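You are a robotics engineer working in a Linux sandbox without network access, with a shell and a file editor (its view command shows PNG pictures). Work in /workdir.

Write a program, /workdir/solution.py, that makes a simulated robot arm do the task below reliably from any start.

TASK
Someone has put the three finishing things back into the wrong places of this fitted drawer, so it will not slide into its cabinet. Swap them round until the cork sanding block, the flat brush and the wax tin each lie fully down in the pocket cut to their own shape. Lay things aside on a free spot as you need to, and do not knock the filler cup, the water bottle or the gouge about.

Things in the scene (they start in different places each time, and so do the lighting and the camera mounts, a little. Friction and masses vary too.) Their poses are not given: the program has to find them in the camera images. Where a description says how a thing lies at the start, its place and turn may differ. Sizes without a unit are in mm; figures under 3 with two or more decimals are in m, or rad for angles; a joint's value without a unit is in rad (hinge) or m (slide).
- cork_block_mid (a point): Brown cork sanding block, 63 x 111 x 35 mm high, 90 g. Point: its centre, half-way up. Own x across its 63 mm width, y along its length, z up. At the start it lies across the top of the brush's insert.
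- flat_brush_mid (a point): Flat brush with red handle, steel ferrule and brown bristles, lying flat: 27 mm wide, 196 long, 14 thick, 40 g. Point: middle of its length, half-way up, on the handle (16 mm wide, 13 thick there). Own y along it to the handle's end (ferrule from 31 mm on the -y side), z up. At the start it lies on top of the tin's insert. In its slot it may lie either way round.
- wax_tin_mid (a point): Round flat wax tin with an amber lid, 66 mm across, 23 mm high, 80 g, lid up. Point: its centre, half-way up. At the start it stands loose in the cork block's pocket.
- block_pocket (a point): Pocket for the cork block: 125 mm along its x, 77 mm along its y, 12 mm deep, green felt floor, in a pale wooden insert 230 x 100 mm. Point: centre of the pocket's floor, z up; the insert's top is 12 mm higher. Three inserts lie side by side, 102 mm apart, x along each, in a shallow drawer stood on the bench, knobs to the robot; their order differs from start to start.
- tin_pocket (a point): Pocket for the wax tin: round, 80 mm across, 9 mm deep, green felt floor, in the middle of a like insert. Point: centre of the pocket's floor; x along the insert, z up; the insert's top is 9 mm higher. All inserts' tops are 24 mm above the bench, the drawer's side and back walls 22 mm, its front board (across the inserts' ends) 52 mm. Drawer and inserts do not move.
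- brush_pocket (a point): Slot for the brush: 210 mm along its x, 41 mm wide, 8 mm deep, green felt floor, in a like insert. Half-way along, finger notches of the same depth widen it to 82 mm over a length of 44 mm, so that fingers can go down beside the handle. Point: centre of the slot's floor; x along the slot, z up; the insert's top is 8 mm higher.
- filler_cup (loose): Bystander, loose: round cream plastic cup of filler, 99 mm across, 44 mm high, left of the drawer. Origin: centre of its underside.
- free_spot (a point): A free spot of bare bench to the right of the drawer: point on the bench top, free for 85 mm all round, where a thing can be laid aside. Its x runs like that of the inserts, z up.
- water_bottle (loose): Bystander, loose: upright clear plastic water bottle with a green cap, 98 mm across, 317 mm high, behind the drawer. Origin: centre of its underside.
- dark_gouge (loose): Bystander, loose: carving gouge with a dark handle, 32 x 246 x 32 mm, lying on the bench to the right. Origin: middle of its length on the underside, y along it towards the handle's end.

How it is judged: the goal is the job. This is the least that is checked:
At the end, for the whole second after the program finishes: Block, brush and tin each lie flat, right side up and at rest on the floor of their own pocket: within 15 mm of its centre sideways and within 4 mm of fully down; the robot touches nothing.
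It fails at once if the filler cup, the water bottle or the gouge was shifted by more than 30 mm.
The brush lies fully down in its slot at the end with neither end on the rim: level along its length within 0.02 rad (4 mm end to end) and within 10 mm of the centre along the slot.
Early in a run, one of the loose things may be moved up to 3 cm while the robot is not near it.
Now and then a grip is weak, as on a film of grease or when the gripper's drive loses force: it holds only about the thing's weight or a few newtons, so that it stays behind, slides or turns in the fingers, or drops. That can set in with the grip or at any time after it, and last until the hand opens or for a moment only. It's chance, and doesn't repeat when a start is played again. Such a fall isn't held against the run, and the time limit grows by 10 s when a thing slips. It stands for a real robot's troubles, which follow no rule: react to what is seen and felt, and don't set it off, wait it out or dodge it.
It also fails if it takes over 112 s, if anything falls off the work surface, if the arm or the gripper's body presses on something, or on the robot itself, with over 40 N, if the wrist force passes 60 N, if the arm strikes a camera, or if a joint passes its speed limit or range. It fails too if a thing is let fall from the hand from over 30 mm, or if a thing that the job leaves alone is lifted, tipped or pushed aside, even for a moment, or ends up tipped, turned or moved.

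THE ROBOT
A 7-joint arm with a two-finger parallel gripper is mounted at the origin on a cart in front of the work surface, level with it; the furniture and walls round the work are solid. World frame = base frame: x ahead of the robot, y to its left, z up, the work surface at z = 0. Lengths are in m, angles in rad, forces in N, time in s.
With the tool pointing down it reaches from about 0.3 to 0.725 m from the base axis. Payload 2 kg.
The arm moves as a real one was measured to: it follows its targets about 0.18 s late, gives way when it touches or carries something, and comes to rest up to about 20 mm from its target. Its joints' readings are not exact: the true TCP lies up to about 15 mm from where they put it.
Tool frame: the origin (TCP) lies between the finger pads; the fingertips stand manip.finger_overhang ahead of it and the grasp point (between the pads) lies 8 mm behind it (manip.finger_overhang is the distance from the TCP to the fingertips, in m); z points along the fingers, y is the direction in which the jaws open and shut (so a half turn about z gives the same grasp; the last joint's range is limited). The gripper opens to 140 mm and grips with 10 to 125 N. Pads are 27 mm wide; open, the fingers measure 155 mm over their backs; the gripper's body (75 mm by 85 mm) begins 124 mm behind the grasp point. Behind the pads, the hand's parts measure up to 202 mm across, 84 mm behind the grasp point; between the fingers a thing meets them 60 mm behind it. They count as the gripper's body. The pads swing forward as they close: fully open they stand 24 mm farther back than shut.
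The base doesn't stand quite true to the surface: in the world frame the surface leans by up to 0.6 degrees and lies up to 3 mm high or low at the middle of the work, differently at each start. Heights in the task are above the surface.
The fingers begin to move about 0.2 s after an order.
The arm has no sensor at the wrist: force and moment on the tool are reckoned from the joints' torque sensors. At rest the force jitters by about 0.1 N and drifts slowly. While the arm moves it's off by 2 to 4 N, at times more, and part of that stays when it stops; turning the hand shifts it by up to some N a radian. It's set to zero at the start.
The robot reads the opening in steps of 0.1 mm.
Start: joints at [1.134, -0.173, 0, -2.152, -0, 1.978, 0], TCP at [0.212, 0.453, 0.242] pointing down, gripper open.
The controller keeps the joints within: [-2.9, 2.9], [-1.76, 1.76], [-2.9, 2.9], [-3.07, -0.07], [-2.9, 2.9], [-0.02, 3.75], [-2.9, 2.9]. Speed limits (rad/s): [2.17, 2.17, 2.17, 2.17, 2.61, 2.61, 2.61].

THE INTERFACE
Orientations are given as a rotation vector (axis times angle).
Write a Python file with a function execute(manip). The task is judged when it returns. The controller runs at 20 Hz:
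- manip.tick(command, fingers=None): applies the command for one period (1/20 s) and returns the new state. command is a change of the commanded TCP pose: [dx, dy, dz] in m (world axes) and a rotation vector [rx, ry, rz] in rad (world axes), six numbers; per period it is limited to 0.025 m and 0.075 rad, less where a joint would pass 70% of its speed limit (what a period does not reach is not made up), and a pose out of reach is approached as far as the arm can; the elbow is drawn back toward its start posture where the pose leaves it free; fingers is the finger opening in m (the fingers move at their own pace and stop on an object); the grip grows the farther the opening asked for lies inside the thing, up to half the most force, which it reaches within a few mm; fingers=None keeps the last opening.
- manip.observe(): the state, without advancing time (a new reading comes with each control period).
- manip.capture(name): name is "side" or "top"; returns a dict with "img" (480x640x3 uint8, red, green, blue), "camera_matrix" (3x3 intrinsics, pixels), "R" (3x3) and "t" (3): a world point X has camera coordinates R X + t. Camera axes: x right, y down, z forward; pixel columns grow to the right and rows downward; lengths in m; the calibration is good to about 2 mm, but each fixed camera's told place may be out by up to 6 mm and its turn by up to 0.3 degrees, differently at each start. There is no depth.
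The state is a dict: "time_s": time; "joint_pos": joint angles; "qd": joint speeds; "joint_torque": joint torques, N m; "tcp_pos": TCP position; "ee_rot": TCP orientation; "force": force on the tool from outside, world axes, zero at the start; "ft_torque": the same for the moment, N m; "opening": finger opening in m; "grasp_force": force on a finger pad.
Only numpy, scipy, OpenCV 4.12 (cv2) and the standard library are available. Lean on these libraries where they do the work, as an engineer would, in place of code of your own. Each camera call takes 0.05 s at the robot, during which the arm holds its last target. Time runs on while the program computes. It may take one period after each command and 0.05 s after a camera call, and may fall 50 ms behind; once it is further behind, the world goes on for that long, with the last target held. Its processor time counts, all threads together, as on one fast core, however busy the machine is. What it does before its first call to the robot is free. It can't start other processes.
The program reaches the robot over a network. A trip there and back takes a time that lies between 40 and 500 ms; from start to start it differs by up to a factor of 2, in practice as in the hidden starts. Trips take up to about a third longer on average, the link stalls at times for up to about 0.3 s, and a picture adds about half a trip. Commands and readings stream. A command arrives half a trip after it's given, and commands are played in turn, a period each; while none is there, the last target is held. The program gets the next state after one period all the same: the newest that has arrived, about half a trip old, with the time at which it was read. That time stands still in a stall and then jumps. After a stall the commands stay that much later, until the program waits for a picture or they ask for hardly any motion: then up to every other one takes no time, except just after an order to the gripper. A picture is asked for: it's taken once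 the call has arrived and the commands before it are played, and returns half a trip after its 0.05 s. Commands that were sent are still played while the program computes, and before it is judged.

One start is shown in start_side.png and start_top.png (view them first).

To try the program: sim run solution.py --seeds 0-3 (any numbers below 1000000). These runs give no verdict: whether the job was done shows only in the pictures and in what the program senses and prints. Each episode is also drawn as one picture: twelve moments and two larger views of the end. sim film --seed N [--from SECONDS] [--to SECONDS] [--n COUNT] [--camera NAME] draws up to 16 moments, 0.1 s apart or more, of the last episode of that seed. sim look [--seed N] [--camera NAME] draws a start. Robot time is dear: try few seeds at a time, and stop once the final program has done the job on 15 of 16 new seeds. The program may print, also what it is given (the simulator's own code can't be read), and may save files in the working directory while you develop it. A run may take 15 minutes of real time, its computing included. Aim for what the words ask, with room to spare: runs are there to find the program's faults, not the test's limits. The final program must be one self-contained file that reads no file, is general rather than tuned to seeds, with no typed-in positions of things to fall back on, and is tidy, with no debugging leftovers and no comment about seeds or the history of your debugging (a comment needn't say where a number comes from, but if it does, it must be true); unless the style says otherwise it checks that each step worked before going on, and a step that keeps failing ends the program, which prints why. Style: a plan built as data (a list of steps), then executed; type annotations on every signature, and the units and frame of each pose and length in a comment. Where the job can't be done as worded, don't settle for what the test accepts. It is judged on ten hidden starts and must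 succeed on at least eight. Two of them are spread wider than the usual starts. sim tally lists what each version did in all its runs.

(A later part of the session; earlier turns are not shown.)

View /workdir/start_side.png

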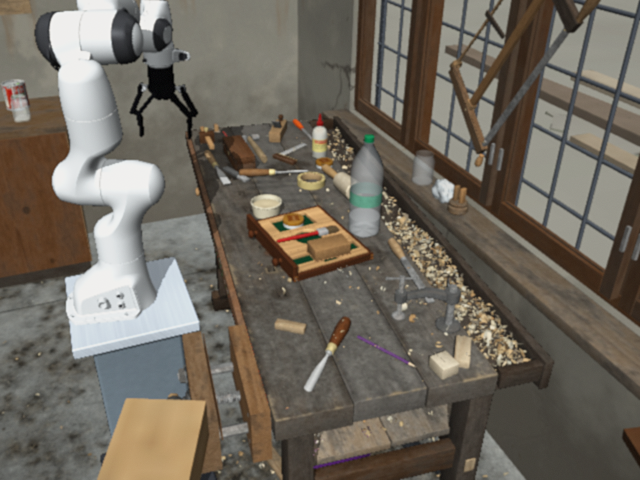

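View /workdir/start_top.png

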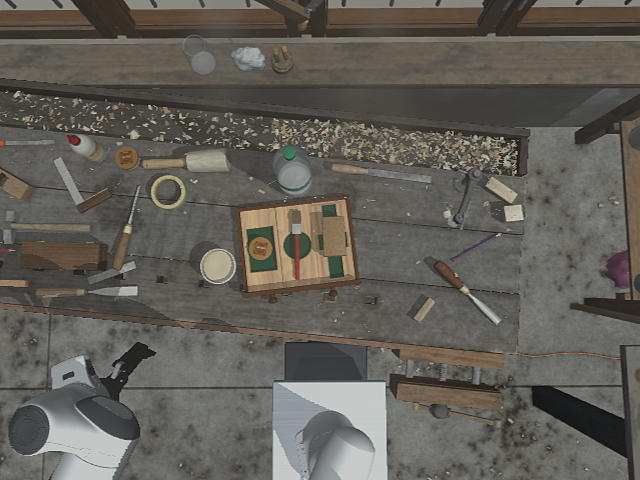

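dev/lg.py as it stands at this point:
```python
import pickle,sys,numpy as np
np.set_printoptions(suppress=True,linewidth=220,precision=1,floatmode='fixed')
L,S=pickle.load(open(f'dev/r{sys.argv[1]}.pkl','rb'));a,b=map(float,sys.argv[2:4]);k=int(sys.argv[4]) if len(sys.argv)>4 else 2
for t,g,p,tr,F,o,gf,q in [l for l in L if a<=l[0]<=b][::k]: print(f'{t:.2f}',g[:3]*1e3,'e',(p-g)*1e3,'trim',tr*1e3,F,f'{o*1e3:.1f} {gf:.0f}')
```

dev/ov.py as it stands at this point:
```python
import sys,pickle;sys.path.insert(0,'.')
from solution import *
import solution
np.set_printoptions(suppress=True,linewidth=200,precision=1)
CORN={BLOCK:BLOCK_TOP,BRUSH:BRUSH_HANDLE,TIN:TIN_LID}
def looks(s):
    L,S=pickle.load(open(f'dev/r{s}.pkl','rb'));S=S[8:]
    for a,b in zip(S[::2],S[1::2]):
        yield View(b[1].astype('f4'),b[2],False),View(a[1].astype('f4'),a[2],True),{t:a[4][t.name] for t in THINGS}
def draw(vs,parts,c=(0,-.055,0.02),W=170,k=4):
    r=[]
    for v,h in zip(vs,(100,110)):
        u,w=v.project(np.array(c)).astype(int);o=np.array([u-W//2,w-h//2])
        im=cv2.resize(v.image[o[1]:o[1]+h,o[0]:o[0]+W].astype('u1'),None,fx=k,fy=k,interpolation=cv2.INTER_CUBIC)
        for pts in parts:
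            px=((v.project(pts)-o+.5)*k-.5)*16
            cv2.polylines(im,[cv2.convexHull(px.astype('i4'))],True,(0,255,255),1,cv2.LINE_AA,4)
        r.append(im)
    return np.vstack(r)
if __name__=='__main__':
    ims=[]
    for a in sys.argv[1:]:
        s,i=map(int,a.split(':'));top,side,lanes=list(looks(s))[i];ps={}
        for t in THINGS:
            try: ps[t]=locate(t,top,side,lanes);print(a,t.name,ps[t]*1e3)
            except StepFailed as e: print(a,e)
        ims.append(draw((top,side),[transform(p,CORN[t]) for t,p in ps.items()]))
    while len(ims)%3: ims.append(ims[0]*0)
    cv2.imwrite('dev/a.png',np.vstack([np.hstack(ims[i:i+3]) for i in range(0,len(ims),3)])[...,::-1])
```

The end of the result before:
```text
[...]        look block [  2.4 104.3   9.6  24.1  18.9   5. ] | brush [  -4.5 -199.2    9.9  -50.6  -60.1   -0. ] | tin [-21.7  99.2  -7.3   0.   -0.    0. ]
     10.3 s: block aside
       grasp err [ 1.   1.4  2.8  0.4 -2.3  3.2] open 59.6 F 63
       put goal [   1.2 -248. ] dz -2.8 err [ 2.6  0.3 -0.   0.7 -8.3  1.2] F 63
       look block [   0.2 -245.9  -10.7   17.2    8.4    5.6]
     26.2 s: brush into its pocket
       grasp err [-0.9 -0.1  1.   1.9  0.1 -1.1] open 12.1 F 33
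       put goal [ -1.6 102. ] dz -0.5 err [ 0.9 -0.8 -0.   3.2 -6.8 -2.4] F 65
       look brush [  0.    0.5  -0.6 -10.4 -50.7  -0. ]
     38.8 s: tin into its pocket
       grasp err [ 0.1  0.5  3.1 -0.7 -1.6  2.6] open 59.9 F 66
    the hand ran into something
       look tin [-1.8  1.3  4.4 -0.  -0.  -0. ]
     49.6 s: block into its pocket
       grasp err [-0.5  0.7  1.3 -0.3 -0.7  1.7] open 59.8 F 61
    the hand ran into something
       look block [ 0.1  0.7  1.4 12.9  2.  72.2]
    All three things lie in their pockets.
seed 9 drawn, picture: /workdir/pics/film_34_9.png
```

```bash
cd /workdir; python3 dev/lg.py 9 41 47.5; python3 - <<'E'
import pickle,numpy as np
np.set_printoptions(suppress=True,linewidth=220,precision=2)
for s in range(2,10):
    L,S=pickle.load(open(f'dev/r{s}.pkl','rb'));F=np.array([l[4] for l in L]);q=np.array([l[7] for l in L]);print(s,np.abs(F).max(0),q.min(0),q.max(0))
L,S=pickle.load(open(f'dev/r9.pkl','rb'))
for l in L[::25]:print(round(l[0],1),l[4],l[7])
E
python3 dev/ov.py 9:0 9:4 8:0 8:3 7:3 6:0
```

View /workdir/dev/a.png

```text
41.03 [-21.7  -2.8  43.9] e [-0.4 -1.8  1.4 -4.5 -1.2 -4.3] trim [ 1.6  1.1  3.3 -0.8  0.1  5.7] [-2.8 -4.0 -1.9] 88.0 0
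41.13 [-21.7  -2.8  43.9] e [ 2.4 -2.4 -0.8 -3.5  0.7 -6.5] trim [ 1.6  1.3  3.2 -0.4  0.1  6.1] [-2.1 -3.6 -1.4] 88.0 0
41.23 [-21.7  -2.8  43.9] e [ 3.2 -2.1 -1.0 -3.0  0.4 -6.7] trim [ 1.3  1.5  3.3 -0.1  0.1  6.8] [-2.4 -3.6 -1.3] 88.0 0
41.33 [-21.7  -2.8  43.9] e [ 3.7 -1.9 -0.7 -2.4 -0.4 -6.4] trim [1.0 1.7 3.4 0.2 0.1 7.4] [-2.7 -3.3 -1.4] 88.0 0
41.43 [-21.7  -2.8  43.9] e [ 3.7 -1.9 -0.7 -1.5 -0.4 -6.4] trim [0.7 1.9 3.5 0.4 0.1 8.0] [-2.6 -3.4 -1.4] 88.0 0
41.52 [-21.7  -2.8  43.9] e [ 3.6 -1.7 -0.7 -1.0 -0.2 -5.9] trim [0.3 2.0 3.5 0.5 0.1 8.6] [-2.8 -3.4 -1.6] 88.0 0
41.62 [-21.7  -2.8  43.9] e [ 3.1 -0.5 -0.7 -1.0  1.0 -3.1] trim [-0.0  2.2  3.6  0.6  0.1  9.1] [-2.9 -3.1 -1.8] 88.0 0
41.73 [-21.7  -2.8  43.9] e [ 2.4  0.4 -0.8 -0.8  2.4 -0.8] trim [-0.3  2.2  3.7  0.7 -0.0  9.3] [-2.9 -3.0 -1.6] 88.0 0
41.83 [-21.7  -2.8  43.9] e [ 1.3  0.7 -1.1 -0.7  3.4  0.4] trim [-0.5  2.1  3.8  0.8 -0.3  9.4] [-2.6 -2.7 -1.8] 88.0 0
41.93 [-21.7  -2.8  40.9] e [ 0.3  0.8  1.9 -0.5  3.6  1.1] trim [-0.6  2.1  3.8  0.9 -0.6  9.3] [-2.8 -3.2 -1.4] 88.0 0
42.03 [-21.7  -2.8  38.0] e [-0.4  0.7  5.1 -0.3  3.2  1.7] trim [-0.6  2.0  3.8  0.9 -0.9  9.2] [-2.9 -3.2 -1.4] 88.0 0
42.13 [-21.7  -2.8  35.1] e [-0.5  0.8  7.6 -0.2  1.7  2.4] trim [-0.6  1.9  3.8  0.9 -1.2  9.0] [-3.0 -3.0 -1.3] 88.0 0
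42.23 [-21.7  -2.8  32.2] e [-0.9  0.6  9.3 -0.2 -0.1  3.2] trim [-0.5  1.8  3.8  0.9 -1.3  8.8] [-3.0 -2.9 -0.7] 88.0 0
42.33 [-21.7  -2.8  29.2] e [-1.4  0.4 10.4 -0.2 -1.3  3.6] trim [-0.4  1.8  3.8  1.0 -1.3  8.5] [-3.0 -2.9 -1.2] 88.0 0
42.43 [-21.7  -2.8  26.3] e [-1.7  0.1 10.7 -0.2 -1.9  3.6] trim [-0.3  1.8  3.8  1.0 -1.2  8.1] [-3.3 -2.7 -0.9] 88.0 0
42.53 [-21.7  -2.8  23.4] e [-1.9 -0.0 10.6 -0.2 -2.0  3.2] trim [-0.1  1.7  3.8  1.0 -1.0  7.8] [-3.1 -2.8 -1.1] 88.0 0
42.63 [-21.7  -2.8  20.5] e [-1.8 -0.1 10.4 -0.3 -1.9  2.7] trim [ 0.1  1.8  3.8  1.0 -0.8  7.5] [-3.2 -2.9 -1.2] 88.0 0
42.73 [-21.7  -2.8  20.5] e [-1.7 -0.2  7.6 -0.4 -1.7  2.3] trim [ 0.2  1.8  3.8  1.0 -0.6  7.2] [-3.1 -2.6 -1.0] 88.0 0
42.83 [-21.7  -2.8  20.5] e [-1.5 -0.2  4.4 -0.5 -1.5  1.8] trim [ 0.4  1.8  3.8  1.1 -0.4  7.0] [-2.9 -2.6 -1.5] 88.0 0
42.93 [-21.7  -2.8  20.5] e [-1.9 -0.5  2.0 -0.5  0.4  0.7] trim [ 0.5  1.8  3.6  1.1 -0.3  6.9] [-2.2 -2.9 -1.5] 88.0 0
43.02 [-21.7  -2.8  20.5] e [-2.5 -0.7  0.9 -0.5  2.3 -0.1] trim [ 0.8  1.9  3.4  1.2 -0.4  6.8] [-2.1 -2.8 -1.4] 88.0 0
43.12 [-21.7  -2.8  20.5] e [-2.6 -0.8  0.7 -0.5  2.7 -0.1] trim [ 0.8  1.9  3.4  1.2 -0.4  6.8] [-2.0 -2.7 -1.4] 88.0 0
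43.23 [-21.7  -2.8  20.5] e [-2.4 -0.6  0.9 -0.6  2.4  0.2] trim [ 0.8  1.9  3.4  1.2 -0.4  6.8] [-2.2 -2.7 -1.6] 88.0 0
43.33 [-21.7  -2.8  20.5] e [-1.8 -0.4  1.2 -0.6  1.6  0.7] trim [ 0.8  1.9  3.4  1.2 -0.4  6.8] [-2.1 -2.4 -1.7] 88.0 0
43.43 [-21.7  -2.8  20.5] e [-1.4 -0.2  1.4 -0.7  1.1  1.0] trim [ 0.8  1.9  3.4  1.2 -0.4  6.8] [-2.2 -2.6 -1.6] 88.0 0
43.52 [-21.7  -2.8  20.5] e [-1.2 -0.1  1.4 -0.7  0.9  1.2] trim [ 0.8  1.9  3.4  1.2 -0.4  6.8] [-2.3 -2.4 -1.9] 82.0 0
43.63 [-21.7  -2.8  20.5] e [ 0.1  0.5  3.1 -0.7 -1.6  2.6] trim [ 0.8  1.9  3.4  1.2 -0.4  6.8] [-2.0 -2.5 -1.3] 59.9 66
43.73 [-21.7  -2.8  23.0] e [ 0.8  0.8  0.7 -0.7 -2.3  2.9] trim [ 0.8  1.9  3.4  1.2 -0.4  6.8] [-2.1 -2.2 -2.6] 59.9 66
43.83 [-21.7  -2.8  29.4] e [ 0.4  0.7 -6.6 -0.7 -0.7  2.2] trim [ 0.8  1.9  3.4  1.2 -0.4  6.8] [-2.5 -2.5 -2.1] 59.9 66
43.93 [-21.7  -2.8  37.7] e [  0.5   0.8 -14.8  -0.7  -0.7   2.4] trim [ 0.8  1.9  3.4  1.2 -0.4  6.8] [-2.2 -2.6 -2.3] 59.9 66
44.03 [-21.7  -2.8  45.9] e [  0.4   0.8 -22.5  -0.6   1.0   1.8] trim [ 0.8  1.9  3.4  1.2 -0.4  6.8] [-2.1 -2.8 -3.5] 59.9 66
44.13 [-21.7  -2.8  52.3] e [  0.3   1.0 -25.5  -0.4   5.5   0.4] trim [ 0.8  1.9  3.4  1.2 -0.4  6.8] [-1.9 -2.8 -3.6] 59.9 66
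44.23 [-21.7  -2.8  54.9] e [  0.9   1.6 -21.9  -0.1   7.7   0.3] trim [ 0.8  1.9  3.4  1.2 -0.4  6.8] [-2.2 -3.1 -3.9] 59.9 66
44.33 [-21.7  -2.8  54.9] e [  1.7   2.5 -12.6   0.2   7.6   1.6] trim [ 0.8  1.9  3.4  1.2 -0.4  6.8] [-2.2 -2.3 -3.7] 59.9 66
44.43 [-21.7  -2.8  54.9] e [ 2.2  3.0 -5.0  0.3  5.6  3.5] trim [ 0.8  1.9  3.4  1.2 -0.4  6.8] [-2.1 -3.0 -2.2] 59.9 66
44.53 [-21.5  -3.8  54.9] e [ 2.1  4.1 -0.6  0.3  3.7  4.8] trim [ 0.8  1.9  3.4  1.2 -0.4  6.8] [-2.3 -2.9 -2.5] 59.9 66
44.63 [-20.1 -11.0  54.9] e [ 0.8 11.1  0.7  0.4  3.2  4.8] trim [ 0.8  1.9  3.4  1.2 -0.4  6.8] [-2.2 -2.6 -2.8] 59.9 66
44.73 [-17.7 -23.5  54.9] e [-1.7 23.2  0.6  0.2  3.5  4.3] trim [ 0.8  1.9  3.4  1.2 -0.4  6.8] [-2.1 -2.3 -3.5] 59.9 66
44.83 [-14.6 -39.4  54.9] e [-4.5 37.2  0.3 -2.9  4.3  4.0] trim [ 0.8  1.9  3.4  1.2 -0.4  6.8] [-1.6 -1.2 -2.7] 59.9 66
44.93 [-11.3 -56.8  54.9] e [-8.2 47.3 -1.1 -2.7  8.0  2.6] trim [ 0.8  1.9  3.4  1.2 -0.4  6.8] [-1.6 -1.0 -2.2] 59.9 66
45.03 [ -8.0 -73.7  54.9] e [-10.3  52.0  -2.3  -1.0  10.2   2.1] trim [ 0.8  1.9  3.4  1.2 -0.4  6.8] [-2.5 -0.7 -1.9] 59.9 66
45.13 [ -5.2 -88.1  54.9] e [-9.7 49.7 -2.8 -0.4  9.4  2.8] trim [ 0.8  1.9  3.4  1.2 -0.4  6.8] [-3.1 -1.7 -2.6] 59.9 66
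45.23 [ -3.3 -98.2  54.9] e [-7.8 41.0 -2.8 -0.8  8.9  3.5] trim [ 0.8  1.9  3.4  1.2 -0.4  6.8] [-3.1 -2.8 -1.2] 59.9 66
45.33 [  -2.5 -102.0   54.9] e [-5.1 26.9 -2.5 -1.8  8.4  4.1] trim [ 0.8  1.9  3.4  1.2 -0.4  6.8] [-1.7 -3.7 -1.0] 59.9 66
45.42 [  -2.5 -102.0   54.9] e [-2.7 13.3 -2.2 -2.7  8.1  4.7] trim [ 0.8  1.9  3.4  1.2 -0.4  6.8] [-1.0 -3.9 -1.3] 59.9 66
45.52 [  -2.5 -102.0   54.9] e [-1.1  3.5 -2.0 -3.5  7.7  5.1] trim [ 0.8  1.9  3.4  1.2 -0.4  6.8] [-1.7 -4.4 -1.9] 59.9 66
45.63 [  -2.5 -102.0   54.9] e [-0.6 -0.4 -2.0 -3.8  7.4  5.3] trim [ 0.8  1.8  3.5  1.4 -0.8  6.6] [-2.0 -3.8 -1.5] 59.9 66
45.73 [  -2.5 -102.0   51.9] e [-0.7 -0.5  1.0 -3.6  7.3  5.3] trim [ 0.8  1.9  3.5  1.7 -1.5  6.1] [-1.8 -3.4 -1.5] 59.9 66
45.83 [  -2.5 -102.0   48.9] e [-0.8 -0.5  3.8 -3.6  7.1  5.4] trim [ 0.9  1.9  3.5  2.1 -2.2  5.6] [-2.1 -3.2 -1.3] 59.9 66
45.93 [  -2.5 -102.0   45.9] e [-0.6 -0.3  6.4 -3.2  5.1  5.7] trim [ 1.0  1.9  3.5  2.4 -2.8  5.0] [-1.9 -3.6 -1.5] 59.9 66
46.03 [  -2.5 -102.0   42.9] e [-0.8  0.3  8.2 -2.0  2.7  6.0] trim [ 1.0  2.0  3.5  2.7 -3.3  4.5] [-1.9 -3.5 -1.2] 59.9 66
46.13 [  -2.5 -102.0   39.9] e [-1.3  0.9  9.0 -0.2  1.1  6.0] trim [ 1.1  1.9  3.5  2.8 -3.5  3.9] [-1.6 -3.3 -1.2] 59.9 66
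46.23 [  -2.5 -102.0   36.9] e [-1.7  1.5  9.1  1.4  0.4  5.5] trim [ 1.3  1.8  3.5  2.8 -3.6  3.3] [-1.8 -2.3 -1.2] 59.9 66
46.33 [  -2.5 -102.0   33.9] e [-1.8  1.7  9.1  2.4  0.3  4.8] trim [ 1.4  1.7  3.5  2.7 -3.6  2.8] [-2.0 -2.4 -1.1] 59.9 66
46.43 [  -2.5 -102.0   30.9] e [-1.8  1.8  8.5  2.9  0.3  3.9] trim [ 1.6  1.5  3.5  2.4 -3.6  2.4] [-2.6 -2.5 -1.6] 59.9 66
46.53 [  -2.5 -102.0   27.9] e [-1.7  1.6  8.4  3.0  0.3  3.2] trim [ 1.8  1.3  3.5  2.1 -3.7  2.0] [-2.1 -2.8 -1.6] 59.9 66
46.62 [  -2.5 -102.0   24.9] e [-1.5  1.4  8.7  2.8  0.2  2.6] trim [ 1.9  1.2  3.5  1.9 -3.7  1.8] [-2.5 -2.8 -1.2] 59.9 66
46.73 [  -2.5 -102.0   21.9] e [-1.2  1.1  8.5  2.5  0.1  1.9] trim [ 2.1  1.1  3.5  1.6 -3.7  1.5] [-2.2 -2.7 -1.6] 59.9 66
46.83 [  -2.5 -102.0   18.9] e [-1.0  0.8  8.8  2.2  0.0  1.4] trim [ 2.2  1.0  3.5  1.4 -3.7  1.4] [-2.8 -2.9 -2.3] 59.9 66
46.92 [  -2.6 -101.9   19.6] e [-0.2  0.7  6.4  1.8 -1.8  1.3] trim [ 2.2  0.9  3.5  1.3 -3.7  1.3] [-4.8 -2.5  5.0] 59.9 67
47.03 [  -3.1 -101.6   23.5] e [ 0.7  0.4  2.5  0.6 -3.0  1.0] trim [ 2.2  0.9  3.5  1.3 -3.7  1.3] [-4.2 -2.4  3.0] 59.9 66
47.13 [  -3.4 -101.4   26.0] e [ 1.1  0.2  0.0 -0.2 -3.1  0.8] trim [ 2.2  0.9  3.5  1.3 -3.7  1.3] [-3.9 -2.6  3.2] 59.9 66
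47.23 [  -3.4 -101.4   26.0] e [ 1.2  0.2  0.1 -0.3 -3.2  0.9] trim [ 2.2  0.9  3.5  1.3 -3.7  1.3] [-3.5 -2.8  1.1] 59.9 66
47.33 [  -3.4 -101.4   26.0] e [ 1.2  0.2  0.1 -0.3 -3.2  1.1] trim [ 2.2  0.9  3.5  1.3 -3.7  1.3] [-2.9 -2.9 -0.5] 59.9 66
47.42 [  -3.4 -101.4   26.0] e [ 1.2  0.3  0.1 -0.3 -3.2  1.2] trim [ 2.2  0.9  3.5  1.3 -3.7  1.3] [-2.7 -2.9 -0.5] 59.9 66
2 [5.74 3.85 8.66] [-0.23 -0.61 -0.3  -2.77 -0.68  1.98 -0.15] [ 1.13  0.32  0.24 -2.02  0.15  2.97  1.18]
3 [ 7.68  4.02 20.87] [-0.04 -0.58 -0.3  -2.74 -0.67  1.98 -0.17] [ 1.13  0.33  0.24 -2.01  0.13  2.99  1.12]
4 [ 4.71  6.95 19.12] [-0.33 -0.71 -0.37 -2.87 -0.54  1.98 -0.2 ] [ 1.13  0.12  0.46 -2.15  0.29  2.96  1.07]
5 [ 7.51  5.83 29.44] [-0.28 -0.65 -0.42 -2.84 -0.6   1.98 -0.29] [ 1.13  0.13  0.4  -2.15  0.27  3.    1.04]
6 [ 9.93  8.1  34.04] [-0.19 -0.61 -0.33 -2.79 -0.64  1.98 -0.23] [ 1.13  0.23  0.31 -2.15  0.2   2.97  1.08]
7 [6.22 7.87 9.52] [-0.02 -0.61 -0.26 -2.76 -0.66  1.98 -0.  ] [ 1.13  0.4   0.2  -1.89  0.13  2.87  1.23]
8 [ 6.3   8.06 16.71] [ 0.02 -0.59 -0.29 -2.75 -0.7   1.98 -0.17] [ 1.13  0.35  0.22 -1.98  0.12  3.01  1.15]
9 [11.48  5.21 28.14] [-0.2  -0.63 -0.29 -2.8  -0.66  1.98 -0.16] [ 1.13  0.25  0.32 -2.15  0.2   2.94  1.18]
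0.7 [-0.14 -0.11  0.05] [ 1.13 -0.17 -0.   -2.15 -0.    1.98  0.  ]
2.0 [-1.92 -2.4  -1.32] [ 0.88 -0.27 -0.08 -2.5  -0.13  2.41  0.35]
3.2 [-2.47 -0.64 -1.04] [ 0.52 -0.02 -0.04 -2.51 -0.66  2.75  1.18]
4.8 [-3.18 -3.73 -0.59] [ 0.29 -0.24 -0.28 -2.78 -0.63  2.93  0.71]
6.4 [-2.93 -3.22 -1.83] [ 0.35 -0.2  -0.28 -2.6  -0.18  2.58  0.34]
7.8 [-2.81 -4.17 -2.09] [ 0.31 -0.06 -0.19 -2.39 -0.02  2.35  0.26]
9.3 [-3.17 -1.42 -1.23] [ 0.44  0.14 -0.01 -2.16 -0.01  2.32  0.56]
11.1 [-2.97 -2.01 -1.52] [ 0.59 -0.53  0.1  -2.71  0.04  2.21  0.77]
12.4 [-1.13 -1.88 -1.13] [ 0.47  0.17 -0.04 -2.19 -0.01  2.38  0.54]
13.6 [-3.02 -3.62 -0.84] [ 0.47  0.18 -0.04 -2.16 -0.    2.37  0.53]
14.9 [-2.04 -3.68 -1.37] [ 0.45  0.22 -0.03 -2.19  0.    2.44  0.52]
16.1 [-3.01 -2.49 -2.12] [ 0.45  0.19 -0.02 -2.15  0.    2.36  0.52]
17.4 [-2.39 -2.75 -2.26] [ 0.35  0.07 -0.06 -2.28  0.    2.37  0.39]
18.6 [-2.32 -1.77 -3.03] [ 0.07 -0.06 -0.22 -2.45 -0.01  2.41 -0.02]
19.9 [-2.34 -2.77 -1.9 ] [-0.06 -0.06 -0.2  -2.44 -0.02  2.41 -0.12]
21.1 [-2.57 -2.87 -2.2 ] [-0.12 -0.01 -0.13 -2.46 -0.01  2.48 -0.13]
22.4 [-3.57 -1.3   0.08] [-0.16  0.07 -0.09 -2.48  0.    2.58 -0.14]
23.6 [-2.64 -1.64 -1.7 ] [-0.19  0.08 -0.06 -2.47  0.01  2.58 -0.14]
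24.9 [-2.68 -2.72 -1.21] [-0.2  -0.08 -0.02 -2.46 -0.    2.39 -0.1 ]
26.1 [-3.12 -1.3  -2.23] [ 0.2  -0.61  0.3  -2.76  0.19  2.19  0.46]
28.1 [-4.59 -2.57 -2.14] [ 0.15 -0.26  0.05 -2.62  0.01  2.4   0.35]
29.3 [-3.15 -1.76 -1.51] [ 0.09 -0.02 -0.02 -2.45 -0.01  2.46  0.24]
30.6 [-3.08 -2.14 -0.99] [ 0.09  0.03 -0.02 -2.47 -0.01  2.53  0.24]
31.8 [-3.92 -1.88 -1.72] [ 0.09  0.04 -0.02 -2.47 -0.01  2.54  0.24]
33.1 [-2.23 -3.74 -1.18] [ 0.15  0.05  0.07 -2.39 -0.02  2.46  0.38]
34.3 [-3.45 -2.89 -1.47] [ 0.31  0.2   0.12 -2.19 -0.04  2.41  0.57]
35.6 [-3.29 -3.01 -2.36] [ 0.35  0.23  0.08 -2.21 -0.04  2.47  0.57]
36.8 [-3.79 -1.95 -2.15] [ 0.36  0.25  0.06 -2.21 -0.04  2.48  0.57]
38.1 [-0.58 -2.43 -1.67] [ 0.38  0.12  0.05 -2.19 -0.02  2.34  0.57]
40.1 [-3.85 -1.86 -0.66] [ 0.54 -0.49  0.08 -2.7   0.03  2.26  0.71]
41.3 [-2.67 -3.29 -1.4 ] [ 0.37  0.04 -0.11 -2.42 -0.02  2.49  0.39]
42.6 [-3.21 -2.97 -0.96] [ 0.34  0.05 -0.08 -2.44 -0.01  2.52  0.38]
43.8 [-2.46 -2.47 -2.11] [ 0.32  0.08 -0.05 -2.44 -0.    2.55  0.38]
45.1 [-2.81 -1.57 -2.18] [ 0.26  0.01 -0.06 -2.43 -0.01  2.46  0.32]
46.3 [-1.98 -2.39 -1.11] [ 0.16  0.01 -0.1  -2.47 -0.01  2.5   0.17]
47.6 [-2.8  -2.87 -0.62] [ 0.13  0.05 -0.07 -2.47 -0.01  2.55  0.17]
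48.8 [-2.24 -4.39 -3.02] [ 0.13 -0.16  0.02 -2.51 -0.01  2.37  0.26]
50.7 [-3.84 -0.52 -0.14] [ 0.41 -0.61  0.18 -2.76  0.1   2.18  0.62]
52.0 [-2.43 -2.95 -1.11] [ 0.1  -0.19 -0.25 -2.6  -0.08  2.46  0.02]
53.2 [-2.37 -2.66 -2.23] [-0.03  0.01 -0.22 -2.47 -0.01  2.52 -0.14]
54.5 [-2.77 -2.38 -1.34] [-0.11  0.07 -0.14 -2.48  0.01  2.58 -0.16]
55.7 [-1.94 -1.74 -1.47] [-0.15 -0.03 -0.1  -2.44 -0.01  2.43 -0.15]
57.0 [-1.6  -2.97 -2.27] [-0.09 -0.05  0.06 -2.45 -0.01  2.42  0.07]
58.2 [-3.16 -2.12 -2.02] [ 0.09  0.03  0.16 -2.34 -0.02  2.4   0.37]
59.5 [-3.45 -1.62 -2.42] [ 0.14  0.08  0.12 -2.37 -0.03  2.47  0.39]
60.7 [-4.29 -1.95  1.61] [ 0.17  0.12  0.08 -2.37 -0.04  2.52  0.39]
62.0 [-1.88 -1.99 -0.6 ] [ 0.19  0.05  0.06 -2.32 -0.03  2.4   0.38]
9:0 block [  2.4 104.3  39.1  24.1  18.9   5. ]
9:0 brush [ -4.5 -97.2  32.9 -50.6 -60.1  -0. ]
9:0 tin [-21.7  -2.8  19.2   0.   -0.    0. ]
9:4 block [ 0.1  0.7 30.9 12.9  2.  72.2]
9:4 brush [  0.  102.5  22.4  -9.9 -51.3  -0. ]
9:4 tin [  -1.9 -100.7   30.9    0.    -0.    -0. ]
8:0 block [  5.  103.4  39.2  91.4   8.4  -8.4]
8:0 brush [  -9.2 -105.6   33.2 -202.1  -52.8    0. ]
8:0 tin [-14.8  -0.5  19.3   0.    0.    0. ]
8:3 block [  -1.8 -248.5   20.     9.7   10.8   33.2]
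8:3 brush [ -1.  100.   22.8  21.5   1.4  -0. ]
8:3 tin [  -5.1 -100.1   23.     0.    -0.    -0. ]
7:3 block [   3.4 -245.8   18.7   14.3    0.4   -7.3]
7:3 brush [  0.6 104.5  21.1 -15.9 -28.6  -0. ]
7:3 tin [-3.3  2.9 20.1  0.  -0.   0. ]
6:0 block [-14.8 106.4  39.7  38.   40.3   8.7]
6:0 brush [ -10.6 -107.8   31.6  105.7  -36.6   -0. ]
6:0 tin [ 2.7 -2.7 19.4  0.  -0.  -0. ]
```

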